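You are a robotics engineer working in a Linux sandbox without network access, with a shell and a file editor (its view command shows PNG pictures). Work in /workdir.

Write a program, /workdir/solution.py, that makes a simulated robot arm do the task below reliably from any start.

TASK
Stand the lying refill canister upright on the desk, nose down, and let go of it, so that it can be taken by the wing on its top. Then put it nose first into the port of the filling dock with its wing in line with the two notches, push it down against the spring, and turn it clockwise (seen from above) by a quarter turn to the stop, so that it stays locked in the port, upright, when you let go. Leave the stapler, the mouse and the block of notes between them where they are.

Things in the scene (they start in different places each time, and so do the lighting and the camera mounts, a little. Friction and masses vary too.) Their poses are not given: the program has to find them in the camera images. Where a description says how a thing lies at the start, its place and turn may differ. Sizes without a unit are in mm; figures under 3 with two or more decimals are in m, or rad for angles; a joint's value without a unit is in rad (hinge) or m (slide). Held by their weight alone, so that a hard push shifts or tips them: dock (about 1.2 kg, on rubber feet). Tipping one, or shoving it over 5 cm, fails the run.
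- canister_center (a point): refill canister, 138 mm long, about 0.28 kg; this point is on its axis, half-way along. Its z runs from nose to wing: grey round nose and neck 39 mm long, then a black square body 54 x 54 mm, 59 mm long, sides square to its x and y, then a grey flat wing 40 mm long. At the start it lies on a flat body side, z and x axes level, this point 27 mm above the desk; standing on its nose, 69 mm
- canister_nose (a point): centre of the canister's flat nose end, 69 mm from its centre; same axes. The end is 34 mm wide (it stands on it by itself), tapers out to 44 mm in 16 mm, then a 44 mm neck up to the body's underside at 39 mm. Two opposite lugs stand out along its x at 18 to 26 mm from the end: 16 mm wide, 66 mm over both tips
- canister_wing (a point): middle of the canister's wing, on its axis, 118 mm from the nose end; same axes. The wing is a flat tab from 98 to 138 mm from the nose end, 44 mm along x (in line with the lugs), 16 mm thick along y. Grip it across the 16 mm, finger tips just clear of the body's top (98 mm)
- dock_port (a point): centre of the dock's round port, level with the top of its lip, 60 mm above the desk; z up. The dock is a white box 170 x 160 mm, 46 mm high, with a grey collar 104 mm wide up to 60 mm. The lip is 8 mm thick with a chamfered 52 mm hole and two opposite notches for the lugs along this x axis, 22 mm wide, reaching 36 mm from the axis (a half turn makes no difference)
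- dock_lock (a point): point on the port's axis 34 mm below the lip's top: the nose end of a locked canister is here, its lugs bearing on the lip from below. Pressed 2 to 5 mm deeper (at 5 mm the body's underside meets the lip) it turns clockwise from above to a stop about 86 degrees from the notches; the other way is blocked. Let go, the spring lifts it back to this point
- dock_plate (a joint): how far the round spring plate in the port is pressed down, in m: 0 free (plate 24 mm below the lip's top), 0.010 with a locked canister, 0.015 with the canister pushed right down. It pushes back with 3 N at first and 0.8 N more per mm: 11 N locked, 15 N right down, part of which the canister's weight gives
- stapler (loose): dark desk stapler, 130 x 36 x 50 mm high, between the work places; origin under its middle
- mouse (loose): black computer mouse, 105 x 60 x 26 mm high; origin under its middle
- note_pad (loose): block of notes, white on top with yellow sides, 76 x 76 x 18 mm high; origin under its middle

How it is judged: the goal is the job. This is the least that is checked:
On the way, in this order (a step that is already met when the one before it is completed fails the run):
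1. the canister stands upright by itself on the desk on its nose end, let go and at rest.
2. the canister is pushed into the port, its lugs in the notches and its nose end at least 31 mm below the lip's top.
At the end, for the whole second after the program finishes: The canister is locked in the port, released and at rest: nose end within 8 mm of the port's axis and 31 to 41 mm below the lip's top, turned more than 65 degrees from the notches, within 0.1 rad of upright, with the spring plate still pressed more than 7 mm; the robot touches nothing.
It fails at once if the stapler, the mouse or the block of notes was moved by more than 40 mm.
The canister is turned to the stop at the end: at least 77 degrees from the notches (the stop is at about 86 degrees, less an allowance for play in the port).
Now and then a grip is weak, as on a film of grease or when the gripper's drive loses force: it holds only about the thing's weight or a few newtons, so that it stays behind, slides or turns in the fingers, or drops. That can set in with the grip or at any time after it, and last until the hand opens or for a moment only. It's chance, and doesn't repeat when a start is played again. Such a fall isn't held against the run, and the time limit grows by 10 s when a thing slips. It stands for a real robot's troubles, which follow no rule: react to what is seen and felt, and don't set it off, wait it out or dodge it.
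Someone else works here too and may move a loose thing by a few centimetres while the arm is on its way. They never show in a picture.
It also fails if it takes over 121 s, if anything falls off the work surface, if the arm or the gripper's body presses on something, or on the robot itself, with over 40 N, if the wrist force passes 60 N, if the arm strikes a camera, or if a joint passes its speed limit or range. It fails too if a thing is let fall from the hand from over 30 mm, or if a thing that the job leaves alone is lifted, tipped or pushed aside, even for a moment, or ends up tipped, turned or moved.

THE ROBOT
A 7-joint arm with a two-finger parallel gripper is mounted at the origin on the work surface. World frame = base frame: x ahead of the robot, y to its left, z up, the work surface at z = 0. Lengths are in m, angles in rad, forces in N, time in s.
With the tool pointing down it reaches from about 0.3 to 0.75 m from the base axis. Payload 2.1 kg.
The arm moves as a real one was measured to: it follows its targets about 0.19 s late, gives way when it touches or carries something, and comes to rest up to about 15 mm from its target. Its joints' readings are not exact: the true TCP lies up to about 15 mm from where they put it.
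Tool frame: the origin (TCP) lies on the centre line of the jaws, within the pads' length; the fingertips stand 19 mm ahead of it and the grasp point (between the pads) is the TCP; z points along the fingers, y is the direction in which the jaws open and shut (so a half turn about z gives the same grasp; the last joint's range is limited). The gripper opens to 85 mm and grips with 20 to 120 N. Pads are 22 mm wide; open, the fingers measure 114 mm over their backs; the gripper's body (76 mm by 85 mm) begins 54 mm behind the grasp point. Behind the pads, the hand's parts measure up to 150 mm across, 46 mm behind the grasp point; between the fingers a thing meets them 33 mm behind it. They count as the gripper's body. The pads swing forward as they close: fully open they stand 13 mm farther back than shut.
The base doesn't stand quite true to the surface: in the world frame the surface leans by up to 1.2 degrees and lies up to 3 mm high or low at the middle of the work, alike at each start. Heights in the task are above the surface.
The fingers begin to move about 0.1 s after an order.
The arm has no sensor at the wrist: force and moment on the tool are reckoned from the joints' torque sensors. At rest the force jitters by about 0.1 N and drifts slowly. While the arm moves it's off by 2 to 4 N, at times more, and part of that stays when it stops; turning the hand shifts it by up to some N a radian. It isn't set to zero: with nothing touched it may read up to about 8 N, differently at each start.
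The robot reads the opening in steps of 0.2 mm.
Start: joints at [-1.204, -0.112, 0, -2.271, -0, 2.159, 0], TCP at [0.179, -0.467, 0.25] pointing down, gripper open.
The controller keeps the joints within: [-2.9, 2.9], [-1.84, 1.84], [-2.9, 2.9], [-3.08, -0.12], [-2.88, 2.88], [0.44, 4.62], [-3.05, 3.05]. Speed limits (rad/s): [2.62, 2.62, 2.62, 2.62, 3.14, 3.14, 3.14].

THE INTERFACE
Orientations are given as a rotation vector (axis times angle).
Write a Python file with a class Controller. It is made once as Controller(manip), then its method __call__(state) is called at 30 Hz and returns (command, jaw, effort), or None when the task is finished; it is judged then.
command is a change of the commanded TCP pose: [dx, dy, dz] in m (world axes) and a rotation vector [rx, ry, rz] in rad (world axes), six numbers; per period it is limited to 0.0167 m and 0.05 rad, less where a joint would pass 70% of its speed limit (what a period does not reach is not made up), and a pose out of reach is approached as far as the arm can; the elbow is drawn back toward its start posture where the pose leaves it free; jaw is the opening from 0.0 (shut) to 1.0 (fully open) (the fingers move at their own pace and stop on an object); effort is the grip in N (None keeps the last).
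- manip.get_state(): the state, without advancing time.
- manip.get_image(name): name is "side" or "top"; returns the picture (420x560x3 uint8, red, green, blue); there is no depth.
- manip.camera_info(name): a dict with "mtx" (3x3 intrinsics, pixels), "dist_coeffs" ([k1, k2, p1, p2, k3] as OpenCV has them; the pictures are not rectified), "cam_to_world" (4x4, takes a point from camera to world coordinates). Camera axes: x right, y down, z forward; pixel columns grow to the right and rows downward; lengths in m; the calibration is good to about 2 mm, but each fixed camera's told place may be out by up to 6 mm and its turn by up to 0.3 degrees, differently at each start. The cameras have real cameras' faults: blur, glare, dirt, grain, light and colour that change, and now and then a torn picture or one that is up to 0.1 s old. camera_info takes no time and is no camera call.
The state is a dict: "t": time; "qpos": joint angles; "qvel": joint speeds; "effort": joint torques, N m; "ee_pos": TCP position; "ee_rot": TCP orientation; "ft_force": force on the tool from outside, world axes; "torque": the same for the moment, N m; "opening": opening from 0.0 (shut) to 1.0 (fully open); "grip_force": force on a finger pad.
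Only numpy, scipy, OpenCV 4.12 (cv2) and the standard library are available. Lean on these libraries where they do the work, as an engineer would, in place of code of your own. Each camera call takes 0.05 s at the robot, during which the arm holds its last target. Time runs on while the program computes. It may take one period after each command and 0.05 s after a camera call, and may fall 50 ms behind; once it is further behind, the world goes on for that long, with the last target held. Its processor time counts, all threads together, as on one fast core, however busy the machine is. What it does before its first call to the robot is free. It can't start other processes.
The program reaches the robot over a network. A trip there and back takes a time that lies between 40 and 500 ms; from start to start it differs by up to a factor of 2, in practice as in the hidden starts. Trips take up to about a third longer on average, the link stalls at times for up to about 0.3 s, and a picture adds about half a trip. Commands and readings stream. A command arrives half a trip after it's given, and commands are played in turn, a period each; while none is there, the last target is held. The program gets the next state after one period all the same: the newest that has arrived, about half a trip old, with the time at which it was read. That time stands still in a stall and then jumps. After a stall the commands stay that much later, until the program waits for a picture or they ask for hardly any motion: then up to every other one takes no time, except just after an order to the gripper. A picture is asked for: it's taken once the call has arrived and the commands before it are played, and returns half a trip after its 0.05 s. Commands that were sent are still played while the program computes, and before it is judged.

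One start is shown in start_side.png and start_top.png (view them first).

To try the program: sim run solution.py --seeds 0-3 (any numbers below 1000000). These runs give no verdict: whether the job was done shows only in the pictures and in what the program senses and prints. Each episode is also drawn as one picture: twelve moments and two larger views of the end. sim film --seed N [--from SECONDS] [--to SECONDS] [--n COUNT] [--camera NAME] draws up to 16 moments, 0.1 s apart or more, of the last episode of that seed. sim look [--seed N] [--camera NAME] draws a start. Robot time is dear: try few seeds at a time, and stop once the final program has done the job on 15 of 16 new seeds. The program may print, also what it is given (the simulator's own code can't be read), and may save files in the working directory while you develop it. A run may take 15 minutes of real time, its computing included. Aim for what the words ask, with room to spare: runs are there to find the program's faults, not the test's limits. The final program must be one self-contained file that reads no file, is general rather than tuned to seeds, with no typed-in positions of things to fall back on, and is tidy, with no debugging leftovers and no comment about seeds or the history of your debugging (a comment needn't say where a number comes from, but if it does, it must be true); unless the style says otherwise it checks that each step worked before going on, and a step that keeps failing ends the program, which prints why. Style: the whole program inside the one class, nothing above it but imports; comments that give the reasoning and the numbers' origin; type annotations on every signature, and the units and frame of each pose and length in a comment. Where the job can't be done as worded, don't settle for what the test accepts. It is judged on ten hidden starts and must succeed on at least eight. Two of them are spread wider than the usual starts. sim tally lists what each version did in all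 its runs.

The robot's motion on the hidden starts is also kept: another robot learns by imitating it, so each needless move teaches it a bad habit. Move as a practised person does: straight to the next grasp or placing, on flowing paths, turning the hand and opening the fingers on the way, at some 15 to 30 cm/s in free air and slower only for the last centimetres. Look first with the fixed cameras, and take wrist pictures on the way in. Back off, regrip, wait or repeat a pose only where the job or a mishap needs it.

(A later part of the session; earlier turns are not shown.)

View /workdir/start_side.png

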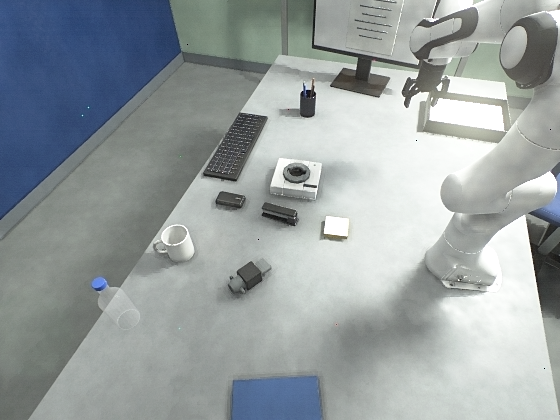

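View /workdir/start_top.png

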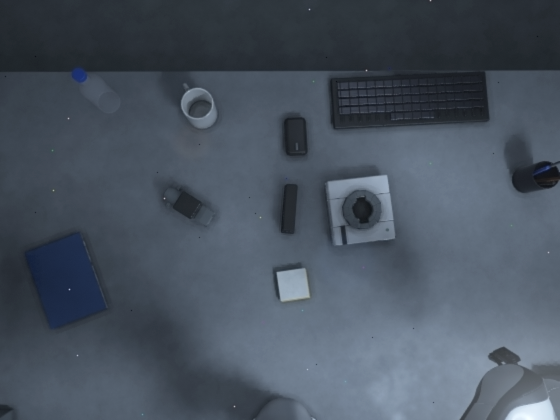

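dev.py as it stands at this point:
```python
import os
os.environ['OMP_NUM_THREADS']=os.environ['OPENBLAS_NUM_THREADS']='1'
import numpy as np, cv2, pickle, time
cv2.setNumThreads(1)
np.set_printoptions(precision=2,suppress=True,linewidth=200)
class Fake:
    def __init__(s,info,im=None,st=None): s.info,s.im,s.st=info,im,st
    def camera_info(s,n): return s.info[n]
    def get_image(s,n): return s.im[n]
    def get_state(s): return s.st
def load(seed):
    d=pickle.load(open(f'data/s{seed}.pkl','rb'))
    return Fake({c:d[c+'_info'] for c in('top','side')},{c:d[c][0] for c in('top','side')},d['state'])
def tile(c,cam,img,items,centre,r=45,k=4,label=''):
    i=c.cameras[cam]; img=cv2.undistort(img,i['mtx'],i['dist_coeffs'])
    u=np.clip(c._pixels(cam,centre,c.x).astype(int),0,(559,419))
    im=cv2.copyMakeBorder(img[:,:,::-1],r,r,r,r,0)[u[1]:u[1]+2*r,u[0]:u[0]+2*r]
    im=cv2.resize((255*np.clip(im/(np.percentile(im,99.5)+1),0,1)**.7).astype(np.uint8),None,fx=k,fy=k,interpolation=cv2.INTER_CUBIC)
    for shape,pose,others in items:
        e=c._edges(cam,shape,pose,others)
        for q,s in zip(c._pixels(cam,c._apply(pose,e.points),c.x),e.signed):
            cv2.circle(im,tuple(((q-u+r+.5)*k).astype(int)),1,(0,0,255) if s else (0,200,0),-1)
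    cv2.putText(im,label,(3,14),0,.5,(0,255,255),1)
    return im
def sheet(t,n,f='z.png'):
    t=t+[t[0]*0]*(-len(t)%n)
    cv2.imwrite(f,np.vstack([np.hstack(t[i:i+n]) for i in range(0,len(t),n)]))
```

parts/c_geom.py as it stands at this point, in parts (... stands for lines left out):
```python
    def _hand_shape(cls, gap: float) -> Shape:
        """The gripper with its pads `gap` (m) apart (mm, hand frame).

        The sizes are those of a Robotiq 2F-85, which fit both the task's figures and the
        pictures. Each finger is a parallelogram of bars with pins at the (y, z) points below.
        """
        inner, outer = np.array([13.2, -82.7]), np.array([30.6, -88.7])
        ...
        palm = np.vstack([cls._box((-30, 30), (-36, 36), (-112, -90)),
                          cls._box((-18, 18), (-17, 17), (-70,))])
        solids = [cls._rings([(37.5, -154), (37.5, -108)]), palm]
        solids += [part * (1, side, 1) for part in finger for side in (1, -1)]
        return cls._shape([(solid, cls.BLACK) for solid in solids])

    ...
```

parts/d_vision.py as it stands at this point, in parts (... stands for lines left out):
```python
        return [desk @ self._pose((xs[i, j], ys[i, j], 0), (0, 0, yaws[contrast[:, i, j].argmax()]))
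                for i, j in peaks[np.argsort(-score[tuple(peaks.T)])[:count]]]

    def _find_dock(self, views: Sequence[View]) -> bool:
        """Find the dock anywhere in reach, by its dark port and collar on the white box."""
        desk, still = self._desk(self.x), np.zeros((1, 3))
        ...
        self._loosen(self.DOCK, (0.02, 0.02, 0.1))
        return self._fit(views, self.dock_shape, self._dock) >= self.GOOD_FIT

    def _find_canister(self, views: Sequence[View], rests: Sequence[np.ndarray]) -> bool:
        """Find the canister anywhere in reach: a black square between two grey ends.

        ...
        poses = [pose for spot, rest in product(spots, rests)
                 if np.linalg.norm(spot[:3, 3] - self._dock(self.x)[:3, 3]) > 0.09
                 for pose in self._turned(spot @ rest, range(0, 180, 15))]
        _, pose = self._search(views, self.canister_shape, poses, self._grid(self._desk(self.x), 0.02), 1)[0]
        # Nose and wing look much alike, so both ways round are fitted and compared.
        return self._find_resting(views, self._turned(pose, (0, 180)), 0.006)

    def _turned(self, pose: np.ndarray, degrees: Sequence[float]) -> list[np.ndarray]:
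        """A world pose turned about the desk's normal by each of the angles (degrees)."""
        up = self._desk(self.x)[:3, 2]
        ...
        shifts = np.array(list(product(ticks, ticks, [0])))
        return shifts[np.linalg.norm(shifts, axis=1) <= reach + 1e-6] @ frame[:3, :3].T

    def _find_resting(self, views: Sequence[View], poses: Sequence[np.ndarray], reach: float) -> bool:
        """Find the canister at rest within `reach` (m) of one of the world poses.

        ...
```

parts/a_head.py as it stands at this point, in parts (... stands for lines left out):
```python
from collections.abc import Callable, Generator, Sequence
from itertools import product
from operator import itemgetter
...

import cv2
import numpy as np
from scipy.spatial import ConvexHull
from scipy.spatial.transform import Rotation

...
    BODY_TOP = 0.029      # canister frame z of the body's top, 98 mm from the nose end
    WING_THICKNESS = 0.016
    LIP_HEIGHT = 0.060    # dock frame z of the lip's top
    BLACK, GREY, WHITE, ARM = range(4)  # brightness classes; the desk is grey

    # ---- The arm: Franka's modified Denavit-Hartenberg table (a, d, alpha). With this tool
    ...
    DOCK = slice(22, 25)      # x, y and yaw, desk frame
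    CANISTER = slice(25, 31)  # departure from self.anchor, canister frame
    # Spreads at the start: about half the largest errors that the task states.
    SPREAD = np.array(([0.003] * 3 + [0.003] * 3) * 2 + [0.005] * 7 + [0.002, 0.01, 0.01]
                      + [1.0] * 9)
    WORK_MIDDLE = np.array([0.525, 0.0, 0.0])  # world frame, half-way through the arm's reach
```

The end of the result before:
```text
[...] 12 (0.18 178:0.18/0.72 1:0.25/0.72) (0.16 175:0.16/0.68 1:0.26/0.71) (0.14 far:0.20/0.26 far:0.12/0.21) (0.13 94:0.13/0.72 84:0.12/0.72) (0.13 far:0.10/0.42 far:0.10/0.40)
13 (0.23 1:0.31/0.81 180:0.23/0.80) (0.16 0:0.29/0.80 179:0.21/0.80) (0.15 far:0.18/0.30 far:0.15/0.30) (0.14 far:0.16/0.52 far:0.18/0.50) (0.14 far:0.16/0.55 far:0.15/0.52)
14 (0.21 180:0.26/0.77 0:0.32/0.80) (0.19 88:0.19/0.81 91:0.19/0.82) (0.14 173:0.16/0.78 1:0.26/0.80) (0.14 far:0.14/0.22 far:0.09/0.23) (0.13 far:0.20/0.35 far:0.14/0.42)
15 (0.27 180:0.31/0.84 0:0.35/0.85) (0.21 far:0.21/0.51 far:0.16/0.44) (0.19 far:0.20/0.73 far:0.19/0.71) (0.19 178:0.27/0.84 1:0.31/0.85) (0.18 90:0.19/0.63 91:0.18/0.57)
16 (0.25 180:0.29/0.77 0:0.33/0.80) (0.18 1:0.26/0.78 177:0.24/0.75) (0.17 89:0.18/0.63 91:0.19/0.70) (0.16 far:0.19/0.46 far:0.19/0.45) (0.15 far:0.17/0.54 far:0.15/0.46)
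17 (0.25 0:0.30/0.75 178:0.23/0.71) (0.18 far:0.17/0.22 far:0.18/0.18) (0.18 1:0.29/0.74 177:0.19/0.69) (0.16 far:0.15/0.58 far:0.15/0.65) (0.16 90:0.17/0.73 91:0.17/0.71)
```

```bash
cd /workdir; python3 - <<'E'
p='parts/c_geom.py';s=open(p).read()
a=s.index('        bars = (');b=s.index('        solids += [part *')
s=s[:a]+'''        bars = ((inner, knuckle, 13), (outer, crank, 12), (crank, heel, 11), (heel, knuckle, 8))
        pin = cls._rings([(6, 0)], 8)[:, :2]
        finger = [np.array([(x, *p) for x in (-half, half) for p in np.vstack([a + pin, b + pin])])
                  for a, b, half in bars]
        finger.append(cls._box((-11, 11), (500 * gap + 1, 500 * gap + 6), knuckle[1] + (0, 42)))
        palm = np.vstack([cls._box((-x, x), (-y, y), (z,))
                          for x, y, z in ((20, 25, -115), (16, 41, -86), (16, 25, -60))])
        solids = [cls._rings([(37, -154), (37, -110)]), palm]
'''+s[b:]
s=s.replace('''The sizes are those of a Robotiq 2F-85, which fit both the task's figures and the
        pictures. Each finger is a parallelogram of bars with pins at the (y, z) points below.''','''Each finger is a parallelogram of bars, with pins at the (y, z) points of a Robotiq
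        2F-85. The thicknesses and the palm were fitted to the hand's outline in pictures.''')
open(p,'w').write(s)

p='parts/d_vision.py';s=open(p).read()
a=s.index('        _, pose = self._search(views, self.canister_shape, poses, self._grid(self._desk');b=s.index('    def _turned')
s=s[:a]+'''        matches = self._search(views, self.canister_shape, poses, self._grid(self._desk(self.x), 0.02), 1)
        # Nose and wing look much alike, so both ways round are fitted and compared.
        poses = [pose for _, match in matches[:3] for pose in self._turned(match, (0, 180))]
        return self._find_resting(views, poses, 0.006, len(poses))

'''+s[b:]
a=s.index('    def _find_resting(')
s=s[:a]+'''    def _surroundings(self) -> list[tuple[Shape, np.ndarray]]:
        """The robot and the dock, with their world poses: all that may hide the canister."""
        return self._robot(self.state["qpos"], self.state["opening"]) + [(self.dock_shape, self._dock(self.x))]

    def _fit_canister(self, views: Sequence[View]) -> float:
        """Update the filter with the canister's edges. Returns the match's merit, 0 if it is poor."""
        others = self._surroundings()
        fit = self._fit(views, self.canister_shape, self._canister, others)
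        likeness = self._likeness(views, others)
        return fit * likeness if fit >= self.GOOD_FIT and likeness >= self.GOOD_LIKENESS else 0.0

    def _find_resting(self, views: Sequence[View], poses: Sequence[np.ndarray], reach: float,
                      count: int = 2) -> bool:
        """Find the canister at rest within `reach` (m) of one of the world poses.

        The best `count` rough matches are fitted, free only to slide and to yaw; the best fit wins.
        """
        desk, before = self._desk(self.x), (self.x, self.cov, self.anchor, self.carrier)
        clear = [self._unhidden(view) for view in views]
        best, kept = 0.0, before
        for _, pose in self._search(clear, self.canister_shape, poses, self._grid(desk, reach), 1)[:count]:
            self.x, self.cov, self.carrier = before[0].copy(), before[1].copy(), self._desk
            up = abs(pose[:3, :3].T @ desk[:3, 2]) > 0.7
            self._set_canister(pose, np.r_[np.where(up, 0.0005, 0.006), np.where(up, 0.2, 0.005)])
            merit = self._fit_canister(views)
            if merit > best:
                best, kept = merit, (self.x, self.cov, self.anchor, self.carrier)
        self.x, self.cov, self.anchor, self.carrier = kept
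        return best > 0

    def _find_in_port(self, views: Sequence[View]) -> bool:
        """Find the canister upright in the port: on its lugs, on the plate, or under the lip."""
        self._loosen(self.DOCK, (0.002, 0.002, 0.03))  # pushing and turning may have nudged it
        self._fit_dock(views)
        poses = [self._in_port(self.LOCK_DEPTH, angle) for angle in np.radians(range(20, 95, 10))]
        poses += [self._in_port(self.PLATE_DEPTH, angle) for angle in np.radians([-5, 5])]
        poses += [self._in_port(self.LUG_DEPTH, angle) for angle in np.radians([-24, -12, 0, 12])]
        return self._find_resting(views, poses, 0.004, 3)

    def _find_held(self, views: Sequence[View]) -> bool:
        """Find the canister in the fingers, where it may have slid and pivoted between the pads."""
        expected, hand = self._canister(self.x), self._hand(self.x)
        poses = [hand @ self._pose(turn=(0, angle, 0)) @ np.linalg.inv(hand) @ expected
                 for angle in np.radians(range(-60, 61, 10))]
        pads = hand @ self._pose(turn=(np.pi / 2, 0, 0))
        clear = [self._unhidden(view) for view in views]
        _, found = self._search(clear, self.canister_shape, poses, self._grid(pads, 0.03), 1)[0]
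        # First as gripped, then as the search has it. A slip must explain the pictures clearly better.
        before = self.x.copy(), self.cov.copy()
        merit = self._fit_canister(views)
        gripped = self.x, self.cov, self.anchor
        self.x, self.cov = before
        across = abs(found[:3, :3].T @ hand[:3, 1]) > 0.7
        self._set_canister(found, np.r_[np.where(across, 0.0005, 0.006), np.where(across, 0.15, 0.01)])
        if self._fit_canister(views) > 1.2 * merit:
            return True
        self.x, self.cov, self.anchor = gripped
        return merit > 0

    def _fit_dock(self, views: Sequence[View]) -> None:
        """Update the filter with what shows of the dock behind the robot and the canister."""
        others = self._surroundings()[:-1] + [(self.canister_shape, self._canister(self.x))]
        self._fit(views, self.dock_shape, self._dock, others)

    def _fit_hand(self, views: Sequence[View]) -> None:
        """Learn the joints' errors from where the hand shows. Unseen, it stays as estimated."""
        (shape, _), *others = self._surroundings()
        self._fit(views, shape, self._hand, others + [(self.canister_shape, self._canister(self.x))])

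    def _in_sight(self, camera: str, pose: np.ndarray, robot: list[tuple[Shape, np.ndarray]]) -> float:
        """Share of the canister, at a world pose, that the robot leaves in a camera's sight."""
        eye = self._camera(camera, self.x)[:3, 3]
        rays = self._apply(pose, self.canister_shape.points[::8]) - eye
        return np.mean(self._cast(robot, eye, rays)[0] > 1)
'''
open(p,'w').write(s)

p='parts/a_head.py';s=open(p).read()
s=s.replace("from collections.abc","from collections import deque\nfrom collections.abc")
s=s.replace("[0.005] * 7","[0.007] * 7")
s=s.replace('''    BLACK, GREY''','''    # Depths of the nose end below the lip's top.
    LUG_DEPTH = 0.018     # the lugs meet the lip
    PLATE_DEPTH = 0.024   # the nose meets the spring plate
    LOCK_DEPTH = 0.034    # locked
    FULL_DEPTH = 0.039    # the body meets the lip
    STOP_ANGLE = np.radians(86)
    BLACK, GREY''')
open(p,'w').write(s)
E
cat > parts/b_init.py <<'E'

    # ---- Vision. The thresholds lie well under what true matches scored in trial pictures.
    PICTURE_SIZE = (560, 420)  # px
    REACH = (0.25, 0.8)        # m from the base axis: where things are looked for
    FEWEST_EDGES = 12          # edge samples that a camera must see for its view to count
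    EDGE_NOISE = 1.5           # px; more than one sample's scatter, as neighbours err alike
    GOOD_FIT = 0.14            # mean edge strength
    GOOD_LIKENESS = 0.45       # correlation of the shades with the canister's tones

    # ---- Motion.
    SPEED = 0.33         # m/s at the fastest point of a path in free air
    TURN_SPEED = 1.25    # rad/s; the interface allows 1.5
    JOINT_SHARE = 0.5    # of the joints' speed limits; the interface cuts commands at 0.7
    ARM_LAG = 0.19       # s
    GRIP = 80.0          # N; the canister weighs under 3 N, so there is plenty to spare
    HOVER = 0.018        # m between the nose end and the desk or the lip while looking
    TIME_LIMIT = 117.0   # s; the job must end within 121 s
    TRIES = 6

    def __init__(self, manip: Any) -> None:
        # The shapes come first: computing is free until the first call to the robot.
        self.canister_shape, self.dock_shape = self._canister_shape(), self._dock_shape()
        self.hand_shapes = [self._hand_shape(gap) for gap in np.linspace(0, self.STROKE, 44)]
        self.arm_shapes = self._arm_shapes()
        self.manip = manip
        self.cameras = {name: manip.camera_info(name) for name in self.CAMERA}
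        self.state = manip.get_state()

        self.x, self.cov = np.zeros(len(self.SPREAD)), np.diag(self.SPREAD ** 2)
        self.carrier = self._desk  # gives the world pose of what the canister moves with
        self.anchor = np.eye(4)    # the canister's nominal pose in its carrier's frame

        self.home = self._reading()  # world pose from which the hand hides nothing
        self.goal = self.home        # world pose where the true hand should be now
        self.sent = deque([self.home] * 60, maxlen=60)  # commanded world poses, one a period
        self.trim = np.zeros(6)      # how far (m, rad; world axes) the arm falls short of them
        self.delay = 15              # periods from a command to the reading that shows it
        self.jaw = 1.0
        self.held_gap = 0.0          # m between the pads while they hold the canister, else 0
        self.steps = self._job()

    def __call__(self, state: dict[str, Any]) -> tuple[np.ndarray, float, float] | None:
        self.state = state
        try:
            if state["t"] > self.TIME_LIMIT:
                raise self.Failure("the time is up")
            return next(self.steps), self.jaw, self.GRIP
        except StopIteration:
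            return None
        except self.Failure as failure:
            print(f"Gave up at {state['t']:.1f} s: {failure}.")
            return None
E
cat > parts/e_motion.py <<'E'

    # ------------------------------------------------------------------ planning

    def _follow(self, joints: np.ndarray, poses: np.ndarray) -> tuple[np.ndarray, np.ndarray]:
        """Foretell the joint angles along hand paths, given as world poses [step, path].

        Like the robot's own controller it takes least-squares steps and draws the elbow
        (joint 3) back to zero. Also returns by how much (m, rad) each path's end is missed.
        """
        joints, course = np.tile(joints, (poses.shape[1], 1)), []
        for pose in poses:
            links = self._links(joints)
            axes, levers = links[:, :7, :3, 2], links[:, 7:, :3, 3] - links[:, :7, :3, 3]
            jacobian = np.concatenate([np.cross(axes, levers), axes], axis=2).swapaxes(1, 2)
            pull = -0.05 * joints * (np.arange(7) == 2)
            wanted = self._step(links[:, 7], pose)[..., None] - jacobian @ pull[..., None]
            damped = jacobian @ jacobian.swapaxes(1, 2) + 1e-4 * np.eye(6)
            joints = joints + pull + (jacobian.swapaxes(1, 2) @ np.linalg.solve(damped, wanted))[..., 0]
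            course.append(joints)
        return np.array(course), np.linalg.norm(self._step(self._links(joints)[:, 7], poses[-1]), axis=1)

    def _efforts(self, poses: np.ndarray, course: np.ndarray, speed: float) -> np.ndarray:
        """Least time (s) for each step of hand paths (world poses) at up to `speed` (m/s)."""
        steps = self._step(poses[:-1].reshape(-1, 4, 4), poses[1:].reshape(-1, 4, 4))
        steps = np.linalg.norm(steps.reshape(*poses[1:].shape[:2], 2, 3), axis=3) / (speed, self.TURN_SPEED)
        turns = abs(np.diff(course, axis=0)) / (self.JOINT_SHARE * self.JOINT_SPEED)
        return np.concatenate([steps, turns], axis=2).max(axis=2)

    def _rate(self, routes: Sequence[Sequence[np.ndarray]]) -> tuple[np.ndarray, np.ndarray]:
        """Cost (about the seconds taken) of routes through hand poses (world frame) from here.

        Also returns the joint angles at each route's poses, as [pose, route].
        """
        stops = np.array([[self.goal, *route] for route in routes]).swapaxes(0, 1)
        poses, parts = [stops[0]], 10
        for start, end in zip(stops, stops[1:]):
            step = self._step(start, end)
            for share in np.arange(1, parts + 1) / parts:
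                pose = start.copy()
                pose[:, :3, :3] = Rotation.from_rotvec(share * step[:, 3:]).as_matrix() @ start[:, :3, :3]
                pose[:, :3, 3] += share * step[:, :3]
                poses.append(pose)
        poses = np.array(poses)
        course, missed = self._follow(self.state["qpos"], poses)
        # Keep 0.3 rad from the joints' limits. Joint 6 also keeps from pi, where the wrist is
        # singular, and from folding the hand against the forearm.
        low, high = self.JOINT_MIN + 0.3, self.JOINT_MAX - 0.3
        low[5], high[5] = 1.0, 2.75
        strain = np.maximum(np.maximum(low - course, course - high), 0).max(axis=0).sum(axis=1)
        cost = self._efforts(poses, course, self.SPEED).sum(axis=0) + 12 * strain + 50 * missed
        return cost, course[parts::parts]

    def _in_port(self, depth: float, angle: float) -> np.ndarray:
        """World pose of the canister, nose `depth` (m) below the lip, turned clockwise by `angle`."""
        height = self.LIP_HEIGHT - depth + self.HALF_LENGTH
        return self._dock(self.x) @ self._pose((0, 0, height), (0, 0, -angle))

    def _port_place(self) -> tuple[float, float, float]:
        """The canister's nose depth (m), distance from the port's axis (m) and clockwise turn (rad)."""
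        pose = np.linalg.inv(self._dock(self.x)) @ self._canister(self.x)
        nose = pose[:3, 3] - self.HALF_LENGTH * pose[:3, 2]
        angle = (np.pi / 4 - np.arctan2(pose[1, 0], pose[0, 0])) % np.pi - np.pi / 4
        return self.LIP_HEIGHT - nose[2], np.hypot(*nose[:2]), angle

    def _standing(self, place: np.ndarray, yaw: float) -> np.ndarray:
        """World pose of the canister on its nose, on the desk under a world point (m)."""
        x, y, _ = self._apply(np.linalg.inv(self._desk(self.x)), place)
        return self._desk(self.x) @ self._pose((x, y, self.HALF_LENGTH), (0, 0, yaw))

    @classmethod
    def _raised(cls, pose: np.ndarray, height: float) -> np.ndarray:
        """A world pose raised by `height` (m)."""
        return cls._stepped(pose, (0, 0, height, 0, 0, 0))

    def _over_body(self, grasp: np.ndarray) -> np.ndarray:
        """Hand pose behind a body grasp (world poses), with the open fingers over the canister's top."""
        return self._raised(grasp @ self._pose((0, 0, -0.04)), 0.035)

    def _plan_standing_up(self) -> tuple[np.ndarray, np.ndarray]:
        """Choose the body grasp (canister frame) and the pose to stand the canister in (world).

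        The hand leans over the wing by 25 to 45 degrees, so after the quarter turn it leans the
        other way by 65 to 45 degrees and is well clear of the desk. The grasp point is 10 mm
        short of the canister's centre: that keeps the body's edge off the fingers' links.
        """
        lying = self._canister(self.x)
        up = np.round(lying[2, :3])  # the canister's axis that points up
        notches = self.x[self.DOCK][2]
        plans, routes, extra = [], [], []
        # A wing that stands on edge reaches 14 mm higher, so then the hand must lean less.
        for lean in np.radians((25, 35, 45) if up[1] else (25, 30)):
            for side in (1, -1):
                ahead = -np.cos(lean) * up - np.sin(lean) * np.array([0, 0, 1])
                across = side * np.cross(up, (0, 0, 1))
                grasp = self._pose(-0.010 * ahead)
                grasp[:3, :3] = np.column_stack([np.cross(across, ahead), across, ahead])
                for yaw in np.radians(range(0, 360, 15)):
                    standing = self._standing(lying[:3, 3], yaw)
                    plans.append((grasp, standing))
                    routes.append([self._over_body(lying @ grasp), self._raised(standing, self.HOVER) @ grasp,
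                                   self._raised(standing @ self._wing_grasp(1), 0.04)])
                    extra.append(0.3 * abs(np.sin(yaw - notches)))
        # The hand may go on to the wing turned either way.
        routes += [[*route[:2], route[2] @ self._pose(turn=(0, 0, np.pi))] for route in routes]
        cost, joints = self._rate(routes)
        cost += np.tile(extra, 2)
        # Among the handiest routes, prefer one that leaves the canister in a camera's sight.
        best = np.argsort(cost)[:14]
        for i in best:
            poses = lying, self._raised(plans[i % len(plans)][1], self.HOVER)
            for pose, angles in zip(poses, joints[:, i]):
                sights = [self._in_sight(camera, pose, self._robot(angles, 0.8)) for camera in self.CAMERA]
                cost[i] += 4 * max(0.6 - max(sights), 0) - 0.5 * sum(sights)
        return plans[best[cost[best].argmin()] % len(plans)]

    def _wing_grasp(self, side: int) -> np.ndarray:
        """Hand pose in the canister frame: finger tips (19 mm ahead) 5 mm over the body's top."""
        return self._pose((0, 0, self.BODY_TOP + 0.024), (np.pi, 0, 0) if side > 0 else (0, np.pi, 0))

    # ------------------------------------------------------------------ motion

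    def _reading(self) -> np.ndarray:
        """World pose of the hand as the robot reports it."""
        return self._pose(self.state["ee_pos"], self.state["ee_rot"])

    def _tick(self, goal: np.ndarray, learn: Sequence[float] = (1, 1, 1, 1, 1, 1)) -> np.ndarray:
        """The command that takes the true hand to a world pose.

        Friction and load leave the arm some millimetres short of its commands. The shortfall is
        learned, while the arm is slow, by comparing the reading with the command it answers to.
        `learn` is 0 for directions of contact, where that would only build up force.
        """
        if self.held_gap and self.state["opening"] * self.STROKE < self.held_gap - 0.006:
            raise self.Mishap("the canister slipped out of the fingers")
        reading = self._reading()
        recent = self._step(self.sent[-self.delay - 5], self.sent[-self.delay + 5]) / (10 * self.PERIOD)
        pace = np.linalg.norm(recent[:3]) + 0.25 * np.linalg.norm(recent[3:])  # m/s, at the wrist too
        shortfall = self._step(reading, self.sent[-self.delay])
        calm = np.clip(1.5 - pace / 0.04, 0, 1)
        self.trim += np.array(learn) * (0.12 * calm * (shortfall - self.trim) - 0.02 * (1 - calm) * self.trim)
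        self.trim = np.clip(self.trim, -self.MOST_TRIM, self.MOST_TRIM)
        self.goal = goal
        command = self._step(self.sent[-1], self._stepped(goal, self._step(self._hand(self.x), reading) + self.trim))
        command /= max(1, np.linalg.norm(command[:3]) / 0.016, np.linalg.norm(command[3:]) / 0.048)
        self.sent.append(self._stepped(self.sent[-1], command))
        return command

    def _hold(self, seconds: float) -> Steps:
        """Keep the present command, without trimming it."""
        for _ in range(round(seconds / self.PERIOD)):
            yield self._tick(self.goal, np.zeros(6))

    def _path(self, end: np.ndarray, via: Sequence[np.ndarray] = (), speed: float = SPEED,
              turning: tuple[float, float] = (0, 1)) -> list[np.ndarray]:
        """World poses of the hand, one a period, on a Bezier curve from the goal to `end`.

        `via` are the curve's inner control points (m, world frame), `speed` its top speed (m/s)
        and `turning` the stretch of it (0 to 1) in which the hand turns.
        """
        start, turn = self.goal, self._step(self.goal, end)[3:]
        curve = BPoly(np.array([start[:3, 3], *via, end[:3, 3]])[:, None], [0, 1])

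        def poses(shares: np.ndarray) -> list[np.ndarray]:
            turned = np.interp(shares, turning, (0, 1))
            if turning != (0, 1):
                turned = (turned + turned ** 2 * (3 - 2 * turned)) / 2
            return [self._stepped(start, (*shift, *share * turn))
                    for shift, share in zip(curve(shares) - start[:3, 3], turned)]

        shares = np.linspace(0, 1, 25)
        samples = np.array(poses(shares))[:, None]
        efforts = self._efforts(samples, self._follow(self.state["qpos"], samples)[0], speed)[:, 0]
        times = np.r_[0, np.cumsum(gaussian_filter1d(efforts, 1.5) + 1e-6)]
        # Speed up and slow down smoothly, over half a second each.
        count = int(times[-1] / self.PERIOD) + 1
        pace = np.convolve(np.ones(count), np.hanning(17)[1:-1])
        return poses(np.interp(np.cumsum(pace) / pace.sum(), times / times[-1], shares))

    def _move(self, end: np.ndarray, via: Sequence[np.ndarray] = (), speed: float = SPEED,
              turning: tuple[float, float] = (0, 1)) -> Steps:
        """Move through free air to a world pose; the arguments are those of _path."""
        for pose in self._path(end, via, speed, turning):
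            yield self._tick(pose)

    def _reach(self, grasp: np.ndarray) -> Steps:
        """Go in along the fingers to a grasp (world pose), feeling for anything in the way."""
        force = self.state["ft_force"]
        distance = np.linalg.norm(grasp[:3, 3] - self.goal[:3, 3])
        via = [grasp[:3, 3] - share * distance * grasp[:3, 2] for share in (0.7, 0.35)]
        path = self._path(grasp, via, 0.1, (0, 0.6))
        for count, pose in enumerate(path + [grasp] * (self.delay + 20)):
            if (force - self.state["ft_force"]) @ grasp[:3, 2] > 12:
                raise self.Mishap("the fingers met something on the way in")
            if count >= len(path) and np.linalg.norm(self._step(self._hand(self.x), grasp)[:3]) < 0.004:
                return
            yield self._tick(pose)

    def _look(self) -> Generator[np.ndarray, None, list[View]]:
        """Let the arm come to rest, and take pictures with the cameras that see the canister."""
        yield from self._hold(self.ARM_LAG)
        joints = self._follow(self.state["qpos"], np.array([[self.goal]] * 3))[0][-1, 0]
        pose = self.goal @ np.linalg.inv(self._hand(self.x)) @ self._canister(self.x) if self.held_gap \
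            else self._canister(self.x)
        sights = {camera: self._in_sight(camera, pose, self._robot(joints, self.jaw)) for camera in self.CAMERA}
        views = [self._view(camera) for camera, sight in sights.items() if sight >= min(0.25, max(sights.values()))]
        self._fit_hand(views)
        return views

    def _take_stock(self) -> None:
        """With the arm at rest, let the next move begin from where the hand truly is."""
        self.sent.extend([self.sent[-1]] * self.sent.maxlen)
        self.goal, self.trim = self._hand(self.x), self._step(self._reading(), self.sent[-1])

    def _holding(self, pose: np.ndarray) -> np.ndarray:
        """World pose of the hand that puts the held canister at a world pose."""
        return pose @ np.linalg.inv(self._canister(self.x)) @ self._hand(self.x)
E
cat > parts/f_job.py <<'E'

    # ------------------------------------------------------------------ the job

    def _job(self) -> Steps:
        """Do whichever steps remain; after a mishap, see where the canister is and go on."""
        self._survey()
        for _ in range(self.TRIES):
            try:
                if self._canister(self.x)[2, 2] < 0.7:
                    yield from self._stand_up()
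                in_port = yield from self._take_wing()
                if not in_port:
                    yield from self._carry()
                yield from self._insert()
                yield from self._turn()
                yield from self._check_lock()
                return
            except self.Mishap as mishap:
                reason = str(mishap)
            print(f"At {self.state['t']:.1f} s {reason}.")
            yield from self._recover()
        raise self.Failure(f"{self.TRIES} tries failed; in the last, {reason}")

    def _rests(self) -> list[np.ndarray]:
        """How the canister may lie (desk frame): lugs level, as at the start, or one lug down."""
        flat = self._pose((0, 0, self.HALF_BODY), (np.pi / 2, 0, 0))
        # A lug stands 6 mm proud of the body, 72 mm from the edge on which the body then rests.
        return [flat, self._pose((0, 0, 0.0025), (-0.083, 0, 0)) @ flat @ self._pose(turn=(0, 0, np.pi / 2))]

    def _survey(self) -> None:
        """Find the dock and the lying canister before the arm moves."""
        for _ in range(3):
            top, began = self._view("top"), self.state["t"]
            views = [top, self._view("side")]
            # A picture takes one and a half network trips and 0.05 s.
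            trip = np.clip((self.state["t"] - began - 0.05) / 1.5, 0.04, 0.6)
            self.delay = round((trip + self.ARM_LAG) / self.PERIOD) + 1
            self.x, self.cov = np.zeros(len(self.SPREAD)), np.diag(self.SPREAD ** 2)
            if self._find_dock(views) and self._find_canister(views, self._rests()[:1]):
                self._fit_hand(views)
                self._take_stock()
                return
        raise self.Failure("the dock and the canister can't both be made out in the pictures")

    def _look_again(self) -> Steps:
        """Find the resting canister afresh just before a grasp: someone may have moved it."""
        for _ in range(2):
            views = yield from self._look()
            found = self._find_resting(views, self._turned(self._canister(self.x), range(-30, 31, 10)), 0.05)
            self._take_stock()
            if found:
                return
        raise self.Mishap("the canister wasn't where it should be")

    def _look_at_held(self) -> Steps:
        """See how the canister sits in the fingers, and how it stands to the dock."""
        for _ in range(2):
            views = yield from self._look()
            self._fit_dock(views)
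            found = self._find_held(views)
            self._take_stock()
            if found:
                return
        print("The held canister doesn't show clearly; going on by feel.")

    def _grip(self, width: float) -> Steps:
        """Close on a part of the canister that is `width` (m) wide, and check that it is there."""
        self.jaw, gaps = 0.0, []
        for _ in range(75):
            yield from self._hold(self.PERIOD)
            gaps.append(self.state["opening"] * self.STROKE)
            if len(gaps) > self.delay and gaps[-1] < width + 0.004 and gaps[-3] - gaps[-1] < 0.0005:
                break
        if abs(gaps[-1] - width) > 0.004:
            raise self.Mishap(f"the fingers closed to {1000 * gaps[-1]:.0f} mm, not {1000 * width:.0f} mm")
        self.held_gap = gaps[-1]

        # The pads have pushed the canister to their middle and squared it to themselves.
        across = abs(self._canister(self.x)[:3, :3].T @ self._hand(self.x)[:3, 1]) > 0.7
        self._loosen(self.CANISTER, np.r_[np.where(across, 0.006, 0.0007), np.where(across, 0.008, 0.05)])
        self._hand_over(self._hand)

        def off_centre(x: np.ndarray) -> np.ndarray:
            pose = np.linalg.inv(self._hand(x)) @ self._canister(x)
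            return pose[1, [*np.flatnonzero(~across), 3]]

        self._constrain(off_centre, (0.003, 0.003, 0.0003))

    def _release(self, gap: float) -> Steps:
        """Open the fingers to `gap` (m), and wait until they have left the canister."""
        gripped, self.held_gap, self.jaw = self.held_gap, 0.0, gap / self.STROKE
        self._hand_over(self._desk)
        for _ in range(45):
            if self.state["opening"] * self.STROKE > gripped + 0.004:
                return
            yield from self._hold(self.PERIOD)
        raise self.Failure("the fingers don't open")

    def _stand_up(self) -> Steps:
        """Take the lying canister by its body, tip it nose down and stand it where it lay."""
        grasp, standing = self._plan_standing_up()
        over = self._over_body(self._canister(self.x) @ grasp)
        # Stay over the things on the desk (up to 60 mm high) until nearly there.
        high = self._raised(over, 0.1)[:3, 3]
        yield from self._move(over, [(self.goal[:3, 3] + high) / 2, high], turning=(0, 0.9))
        yield from self._look_again()
        yield from self._reach(self._canister(self.x) @ grasp)
        yield from self._grip(2 * self.HALF_BODY)

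        yaw = np.arctan2(standing[1, 0], standing[0, 0])
        standing = self._standing(self._canister(self.x)[:3, 3], yaw)
        over = self._holding(self._raised(standing, self.HOVER))
        # The ends swing 71 mm about the centre, so it rises before and while it tips.
        via = [self._raised(self.goal, 0.12)[:3, 3], self._raised(over, 0.07)[:3, 3]]
        yield from self._move(over, via, turning=(0.12, 0.92))
        yield from self._look_at_held()
        yield from self._set_down(standing)
        yield from self._release(self.STROKE)

    def _set_down(self, pose: np.ndarray) -> Steps:
        """Lower the held canister to a world pose on the desk, until the desk takes its weight."""
        target, force = self._holding(pose), self.state["ft_force"][2]
        for goal in self._path(self._raised(target, 0.006), speed=0.06):
            if self.state["ft_force"][2] - force > self.TOUCH:
                break
            yield self._tick(goal, self.SIDEWAYS)
        while self.state["ft_force"][2] - force < self.TOUCH:
            if self._hand(self.x)[2, 3] < target[2, 3] - 0.02:
                raise self.Mishap("the canister met no desk")
            yield self._tick(self._raised(self.goal, -0.02 * self.PERIOD), self.SIDEWAYS)

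        def height(x: np.ndarray) -> np.ndarray:
            return (np.linalg.inv(self._desk(x)) @ self._canister(x) - np.linalg.inv(self._desk(self.x)) @ pose)[2, 3:]

        self._constrain(height, (0.001,))

    def _take_wing(self) -> Generator[np.ndarray, None, bool]:
        """Take the upright canister by its wing. Returns whether it is in the port already."""
        depth, off_axis, angle = self._port_place()
        in_port = off_axis < 0.02
        pose = self._canister(self.x)
        if not in_port:
            # Let go, it has settled flat on its nose.
            pose = self._standing(pose[:3, 3], np.arctan2(pose[1, 0], pose[0, 0]))
            self._set_canister(pose, (0.003, 0.003, 0.0005, 0.005, 0.005, 0.05))
        # Either way round will do; choose with the quarter turn at the dock in mind.
        sides, routes = [], []
        for side, half in product((1, -1), (0, np.pi)):
            turns = (angle, self.STOP_ANGLE) if in_port else (0, self.STOP_ANGLE)
            sides.append(side)
            routes.append([self._raised(pose @ self._wing_grasp(side), 0.04)]
                          + [self._in_port(0, turn + half) @ self._wing_grasp(side) for turn in turns])
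        grasp = self._wing_grasp(sides[self._rate(routes)[0].argmin()])
        # Back out along the fingers and rise; turn once they are over the body; stop over the wing.
        over = self._raised(pose @ grasp, 0.042)
        clear = self._raised(self.goal @ self._pose((0, 0, -0.04)), 0.03)[:3, 3]
        clear[2] = min(clear[2], self.goal[2, 3] + 0.06) if self.goal[2, 3] < over[2, 3] else self.goal[2, 3]
        via = [clear, (*clear[:2], over[2, 3] + 0.03), self._raised(over, 0.03)[:3, 3]]
        yield from self._move(over, via, turning=(0.25, 1))
        if not in_port:
            yield from self._look_again()
        self.jaw = 0.048 / self.STROKE  # 16 mm to spare each side, and little left to close
        yield from self._reach(self._canister(self.x) @ grasp)
        yield from self._grip(self.WING_THICKNESS)
        return in_port

    def _carry(self) -> Steps:
        """Carry the canister over the things in between, to hang over the port."""
        routes = [[self._holding(self._in_port(-self.HOVER, half + turn)) for turn in (0, self.STOP_ANGLE)]
                  for half in (0, np.pi)]
        over = routes[self._rate(routes)[0].argmin()][0]
        # The nose passes about 100 mm over the desk: twice the stapler's height.
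        via = [self._raised(self.goal, 0.11)[:3, 3], self._raised(self.goal, 0.13)[:3, 3],
               self._raised(over, 0.04)[:3, 3]]
        yield from self._move(over, via, turning=(0.1, 0.95))
        yield from self._look_at_held()

    def _aligned(self, depth: float, angle: float) -> np.ndarray:
        """World pose of the hand for _in_port(depth, angle), or its half turn if that is nearer."""
        poses = [self._holding(self._in_port(depth, angle + half)) for half in (0, np.pi)]
        return poses[np.argmax([pose[:3, 0] @ self.goal[:3, 0] for pose in poses])]

    def _overload(self, free: float) -> float:
        """Upward force (N) on the canister beyond the spring's; `free` is the reading in the air."""
        pressed = self._port_place()[0] - self.PLATE_DEPTH
        spring = np.interp(pressed, (-0.002, 0.002, 0.015), (0, 4.6, 15))
        return self.state["ft_force"][2] - free - spring

    def _insert(self) -> Steps:
        """Put the nose into the port, the lugs through the notches, and push it right down."""
        self.free = self.state["ft_force"][2]
        for _ in range(3):
            depth, _, angle = self._port_place()
            if depth < self.LUG_DEPTH + 0.003:
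                entry = self._aligned(0.008, 0)
                above = self._raised(entry, 0.008 - min(depth, 0))[:3, 3]
                for goal in self._path(entry, [above, above], 0.05, (0, 0.6)):
                    if self._overload(self.free) > self.PRESS:
                        break
                    yield self._tick(goal, self.SIDEWAYS)
            if (yield from self._push()):
                return
            yield from self._move(self._raised(self._hand(self.x), self._port_place()[0] + self.HOVER), speed=0.1)
            yield from self._look_at_held()
        raise self.Failure("the lugs don't go through the notches")

    def _push(self) -> Generator[np.ndarray, None, bool]:
        """Push down by feel; if the lugs land on the lip, circle and twist until they drop in."""
        line, stuck, firm = self.goal, 0.0, 0
        for _ in range(round(12 / self.PERIOD)):
            depth, overload = self._port_place()[0], self._overload(self.free)
            firm = firm + 1 if overload > 0.7 * self.PRESS else 0
            if firm >= 3 and depth > self.LOCK_DEPTH - 0.001:
                return True
            if stuck > 6 or (firm >= 3 and depth < 0.008):
                break
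            searching = depth < self.PLATE_DEPTH and (stuck or firm >= 3)
            stuck += self.PERIOD * bool(searching)
            line = self._raised(line, -np.clip(0.004 * (self.PRESS - overload), -0.02, 0.025) * self.PERIOD)
            # The arm sticks for some 4 mm, so the circle grows past the lugs' 3 mm of play.
            radius = min(0.004 * stuck, 0.009)
            circle = (radius * np.cos(4 * stuck), radius * np.sin(4 * stuck), 0, 0, 0, 12 * radius * np.sin(6.5 * stuck))
            free = not stuck and depth < self.PLATE_DEPTH
            yield self._tick(self._stepped(line, circle), self.SIDEWAYS * free)
        return False

    def _turn(self) -> Steps:
        """Turn the pressed canister clockwise to the stop, let the spring lift it, and let go."""
        start, axis = self.goal, self._dock(self.x)[:3, 2]
        pivot = self._pose(self.goal[:3, 3] + self._canister(self.x)[:3, 3] - self._hand(self.x)[:3, 3])
        first, torque = self._port_place()[2], self.state["torque"][2]

        def turned(angle: float) -> np.ndarray:
            return pivot @ self._pose(turn=(first - angle) * axis) @ np.linalg.inv(pivot) @ start

        # Briskly to just short of the stop, then slowly until it is felt.
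        angle = max(first, self.STOP_ANGLE - 0.05)
        count = int((angle - first) / self.PERIOD) + 12
        for share in (1 - np.cos(np.linspace(0, np.pi, count))) / 2:
            if self.state["torque"][2] - torque > 2 * self.STOP_TORQUE:
                angle = self._port_place()[2]
                break
            yield self._tick(turned(first + share * (angle - first)), np.zeros(6))
        while self.state["torque"][2] - torque < self.STOP_TORQUE and angle < self.STOP_ANGLE + 0.2:
            angle += 0.15 * self.PERIOD
            yield self._tick(turned(angle), np.zeros(6))

        # Take the strain off, so that nothing springs away when the fingers open.
        eased = self._raised(self._hand(self.x), self.FULL_DEPTH - self.LOCK_DEPTH)
        for goal in self._path(eased, speed=0.1):
            yield self._tick(goal, np.zeros(6))
        yield from self._release(0.06)

    def _check_lock(self) -> Steps:
        """Rise clear of the wing and see that the canister has stayed down, at the stop."""
        yield from self._move(self._raised(self.goal, 0.075), speed=0.2)
        for _ in range(2):
            views = yield from self._look()
            found = self._find_in_port(views)
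            self._take_stock()
            depth, _, angle = self._port_place()
            if found and depth > self.LOCK_DEPTH - 0.003 and angle > self.STOP_ANGLE - np.radians(6):
                print(f"Locked at {self.state['t']:.1f} s, {np.degrees(angle):.0f} degrees from the notches.")
                return
        raise self.Mishap("the canister wasn't seen locked at the stop")

    def _recover(self) -> Steps:
        """Open, rise, and find the canister, from the start pose if the arm is in the way."""
        self.held_gap, self.jaw = 0.0, 1.0
        self._hand_over(self._desk)
        yield from self._hold(0.3)
        raise self.Failure("todo")
E
python3 - <<'E'
p='parts/a_head.py';s=open(p).read()
s=s.replace("from scipy.spatial import","from scipy.interpolate import BPoly\nfrom scipy.ndimage import gaussian_filter1d\nfrom scipy.spatial import")
open(p,'w').write(s)
p='parts/b_init.py';s=open(p).read()
s=s.replace("    TIME_LIMIT","""    MOST_TRIM = np.array([0.02] * 3 + [0.08] * 3)  # m and rad
    SIDEWAYS = np.array([1, 1, 0, 1, 1, 1])        # all directions but up and down
    TOUCH = 4.5          # N
    PRESS = 7.0          # N
    STOP_TORQUE = 0.6    # N m
    TIME_LIMIT""")
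open(p,'w').write(s)
E
cat > parts/z_dev.py <<'E'

import pickle, time, traceback
Base=Controller
class Rec:
    def __init__(s,m): s.m=m; s.pics=[]
    def camera_info(s,n): return s.m.camera_info(n)
    def get_state(s): return s.m.get_state()
    def get_image(s,n):
        im=s.m.get_image(n); s.pics.append((n,im,s.m.get_state())); return im
class Controller(Base):
    def __init__(s,m):
        s.log=[]; s.ev=[]; s.phase=''
        super().__init__(Rec(m))
        for n in('_find_dock','_find_canister','_find_resting','_find_held','_find_in_port','_fit_hand','_plan_standing_up'): s.wrap(n)
    def wrap(s,n):
        f=getattr(s,n)
        def g(*a):
            t=time.process_time(); pre=(s.x.copy(),s.cov.copy(),s.anchor.copy(),s.carrier.__name__)
            r=f(*a)
            s.ev.append(dict(n=n,t=s.state['t'],r=r,cpu=time.process_time()-t,pre=pre,post=(s.x.copy(),s.cov.copy(),s.anchor.copy(),s.carrier.__name__),npic=len(s.manip.pics),cams=[v.camera for v in a[0]] if a else [],st=s.state,args=a[1:]))
            return r
        setattr(s,n,g)
    def __call__(s,st):
        try: r=super().__call__(st)
        except Exception: print(traceback.format_exc()); r=None
        g=s.steps; names=[]
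        while g is not None and hasattr(g,'gi_code'): names.append(g.gi_code.co_name[1:]); g=g.gi_yieldfrom
        s.log.append(dict(st=st,goal=s.goal,cmd=s.sent[-1],trim=s.trim.copy(),x=s.x,anchor=s.anchor,carrier=s.carrier.__name__,jaw=s.jaw,ph='/'.join(names[1:])))
        if r is None:
            k=int(abs(s.cameras['top']['cam_to_world'][0][3])*1e6)
            pickle.dump(dict(log=s.log,ev=s.ev,pics=s.manip.pics,info=s.cameras,delay=s.delay),open('/workdir/data/run_%d.pkl'%k,'wb'));print('KEY',k)
        return r
E
cat > build.sh <<'E'
cd /workdir; cat parts/a_head.py parts/b_init.py parts/f_job.py parts/e_motion.py parts/d_vision.py parts/c_geom.py > solution.py; cat solution.py parts/z_dev.py > devsol.py
E
cat > go.sh <<'E'
cd /workdir; sh build.sh; sim run ${2:-devsol.py} --seeds $1 | tee last.log | grep -v -e KEY -e '^  printed' -e 'drawn'
python3 - <<'P'
import re,os
for blk in re.split(r'(?=^seed \d+:)',open('/workdir/last.log').read(),flags=re.M):
    m=re.match(r'seed (\d+):.*KEY (\d+)',blk,re.S)
    if m: os.rename(f'/workdir/data/run_{m[2]}.pkl',f'/workdir/data/r{m[1]}.pkl')
P
E
sh build.sh
cat > t8.py <<'E'
from dev import *
from solution import Controller
for s in range(18):
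    c=Controller(load(s));t=time.time();c._survey();t1=time.time()
    orate=c._rate;keep=[]
    def rate(r):
        o=orate(r);keep.append((r,o));return o
    c._rate=rate
    g,st=c._plan_standing_up();t2=time.time();L=c._canister(c.x)
    routes,(cost,J)=keep[0];H=c._raised(st,c.HOVER)@g
    i=min((i for i,r in enumerate(routes) if np.allclose(r[1],H)),key=lambda i:cost[i])
    print(s,'%.2f %.2f'%(t1-t,t2-t1),L[:2,3],'nose %.0f lean %.0f'%(np.degrees(np.arctan2(-L[1,2],-L[0,2])),np.degrees(np.arcsin(-g[2,2]))),'points %.0f cost %.1f'%(np.degrees(np.arctan2(H[1,2],H[0,2])),cost[i]),J[0,i,3:],J[1,i,3:],J[2,i,6:],
      [np.array([c._in_sight(n,P,c._robot(q,.8)) for n in c.CAMERA]) for P,q in((L,J[0,i]),(c._raised(st,.018),J[1,i]))])
E
python3 t8.py
```

```text
0 0.70 0.07 [ 0.5 -0.1] nose 28 lean 45 points 60 cost 3.7 [-2.62  1.75  2.54 -2.5 ] [-2.34  1.15  2.2   0.69] [0.31] [array([1.  , 0.97]), array([1.  , 0.97])]
1 0.68 0.07 [0.47 0.36] nose -20 lean 25 points 90 cost 9.1 [-2.3   0.1   2.74  1.17] [-2.26  1.85  1.79  0.54] [0.04] [array([0.9, 0.9]), array([1., 1.])]
2 0.51 0.06 [ 0.47 -0.15] nose -127 lean 25 points 60 cost 3.3 [-2.19 -0.69  2.08  2.57] [-2.29  0.72  2.24  0.7 ] [0.2] [array([0.27, 0.73]), array([1.  , 0.98])]
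3 0.55 0.07 [0.49 0.18] nose 125 lean 45 points -45 cost 3.8 [-1.94  0.4   1.97  0.79] [-2.36 -1.28  2.28  2.45] [2.73] [array([0.74, 1.  ]), array([0.97, 0.34])]
4 0.48 0.06 [ 0.45 -0.2 ] nose 73 lean 45 points -90 cost 2.8 [-2.11  0.66  1.99  0.66] [-2.45 -1.26  2.3   2.48] [2.72] [array([1., 1.]), array([0.9 , 0.11])]
5 0.50 0.07 [0.6  0.27] nose -115 lean 25 points 90 cost 4.3 [-1.19 -0.72  1.53 -0.28] [-1.98 -0.33  2.6  -1.54] [-2.24] [array([0.87, 0.1 ]), array([0.95, 0.98])]
6 0.48 0.07 [ 0.54 -0.16] nose 89 lean 45 points -75 cost 3.0 [-1.73  0.5   1.86  0.75] [-2.3  -1.3   2.46  2.36] [2.56] [array([1., 1.]), array([0.92, 0.03])]
7 0.52 0.06 [0.6  0.17] nose -125 lean 25 points 90 cost 3.9 [-1.4  -0.65  1.64 -0.25] [-1.98 -0.13  2.43 -1.74] [-2.4] [array([0.66, 0.63]), array([0.95, 0.98])]
8 0.49 0.06 [ 0.58 -0.3 ] nose -119 lean 35 points 60 cost 3.2 [-1.62 -0.85  1.9   2.31] [-1.64  0.29  2.11  1.13] [0.31] [array([0.73, 0.56]), array([0.98, 0.98])]
9 0.50 0.06 [0.62 0.25] nose 114 lean 45 points -45 cost 3.9 [-1.54  0.39  2.01  1.06] [-1.87 -1.01  2.32  2.16] [2.72] [array([0.74, 1.  ]), array([0.97, 0.32])]
10 0.52 0.06 [ 0.63 -0.15] nose 50 lean 45 points -105 cost 3.2 [-2.    1.04  2.34 -2.2 ] [-1.64 -0.57  2.03 -0.97] [-0.09] [array([0.94, 0.97]), array([0.92, 0.  ])]
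11 0.51 0.07 [ 0.52 -0.17] nose -107 lean 25 points 60 cost 3.0 [-2.12 -0.82  2.17  2.31] [-2.12  0.46  2.31  0.94] [0.42] [array([0.61, 0.55]), array([1., 1.])]
12 0.60 0.07 [0.42 0.2 ] nose 71 lean 45 points 60 cost 5.1 [-2.71  1.6   2.49  0.66] [-2.67  1.95  2.63 -2.57] [-2.21] [array([0.77, 1.  ]), array([0.53, 0.98])]
13 0.61 0.07 [0.6  0.32] nose -90 lean 25 points 90 cost 4.3 [-1.26 -0.89  1.61 -0.55] [-1.94 -0.37  2.65 -1.48] [-2.2] [array([0.89, 0.1 ]), array([0.95, 0.98])]
14 0.61 0.07 [0.49 0.15] nose 124 lean 45 points -45 cost 3.6 [-1.93  0.38  1.93  0.75] [-2.43 -1.36  2.33  2.46] [2.64] [array([0.74, 0.98]), array([1.  , 0.34])]
15 0.60 0.07 [ 0.59 -0.25] nose 32 lean 45 points -135 cost 3.1 [-2.12  1.24  2.45 -2.24] [-1.32 -0.37  1.71 -0.85] [0.25] [array([0.92, 0.98]), array([0.9 , 0.39])]
16 0.57 0.07 [0.47 0.32] nose 27 lean 35 points 90 cost 19.3 [-2.67  0.51  3.56 -0.22] [-2.3   1.41  2.4   0.63] [0.66] [array([0.89, 0.9 ]), array([0.66, 1.  ])]
17 0.59 0.07 [ 0.5  -0.22] nose -100 lean 25 points 75 cost 2.9 [-2.25 -0.87  2.33  2.15] [-1.8   0.41  1.87  0.84] [-0.01] [array([0.66, 0.81]), array([1.  , 0.98])]
```

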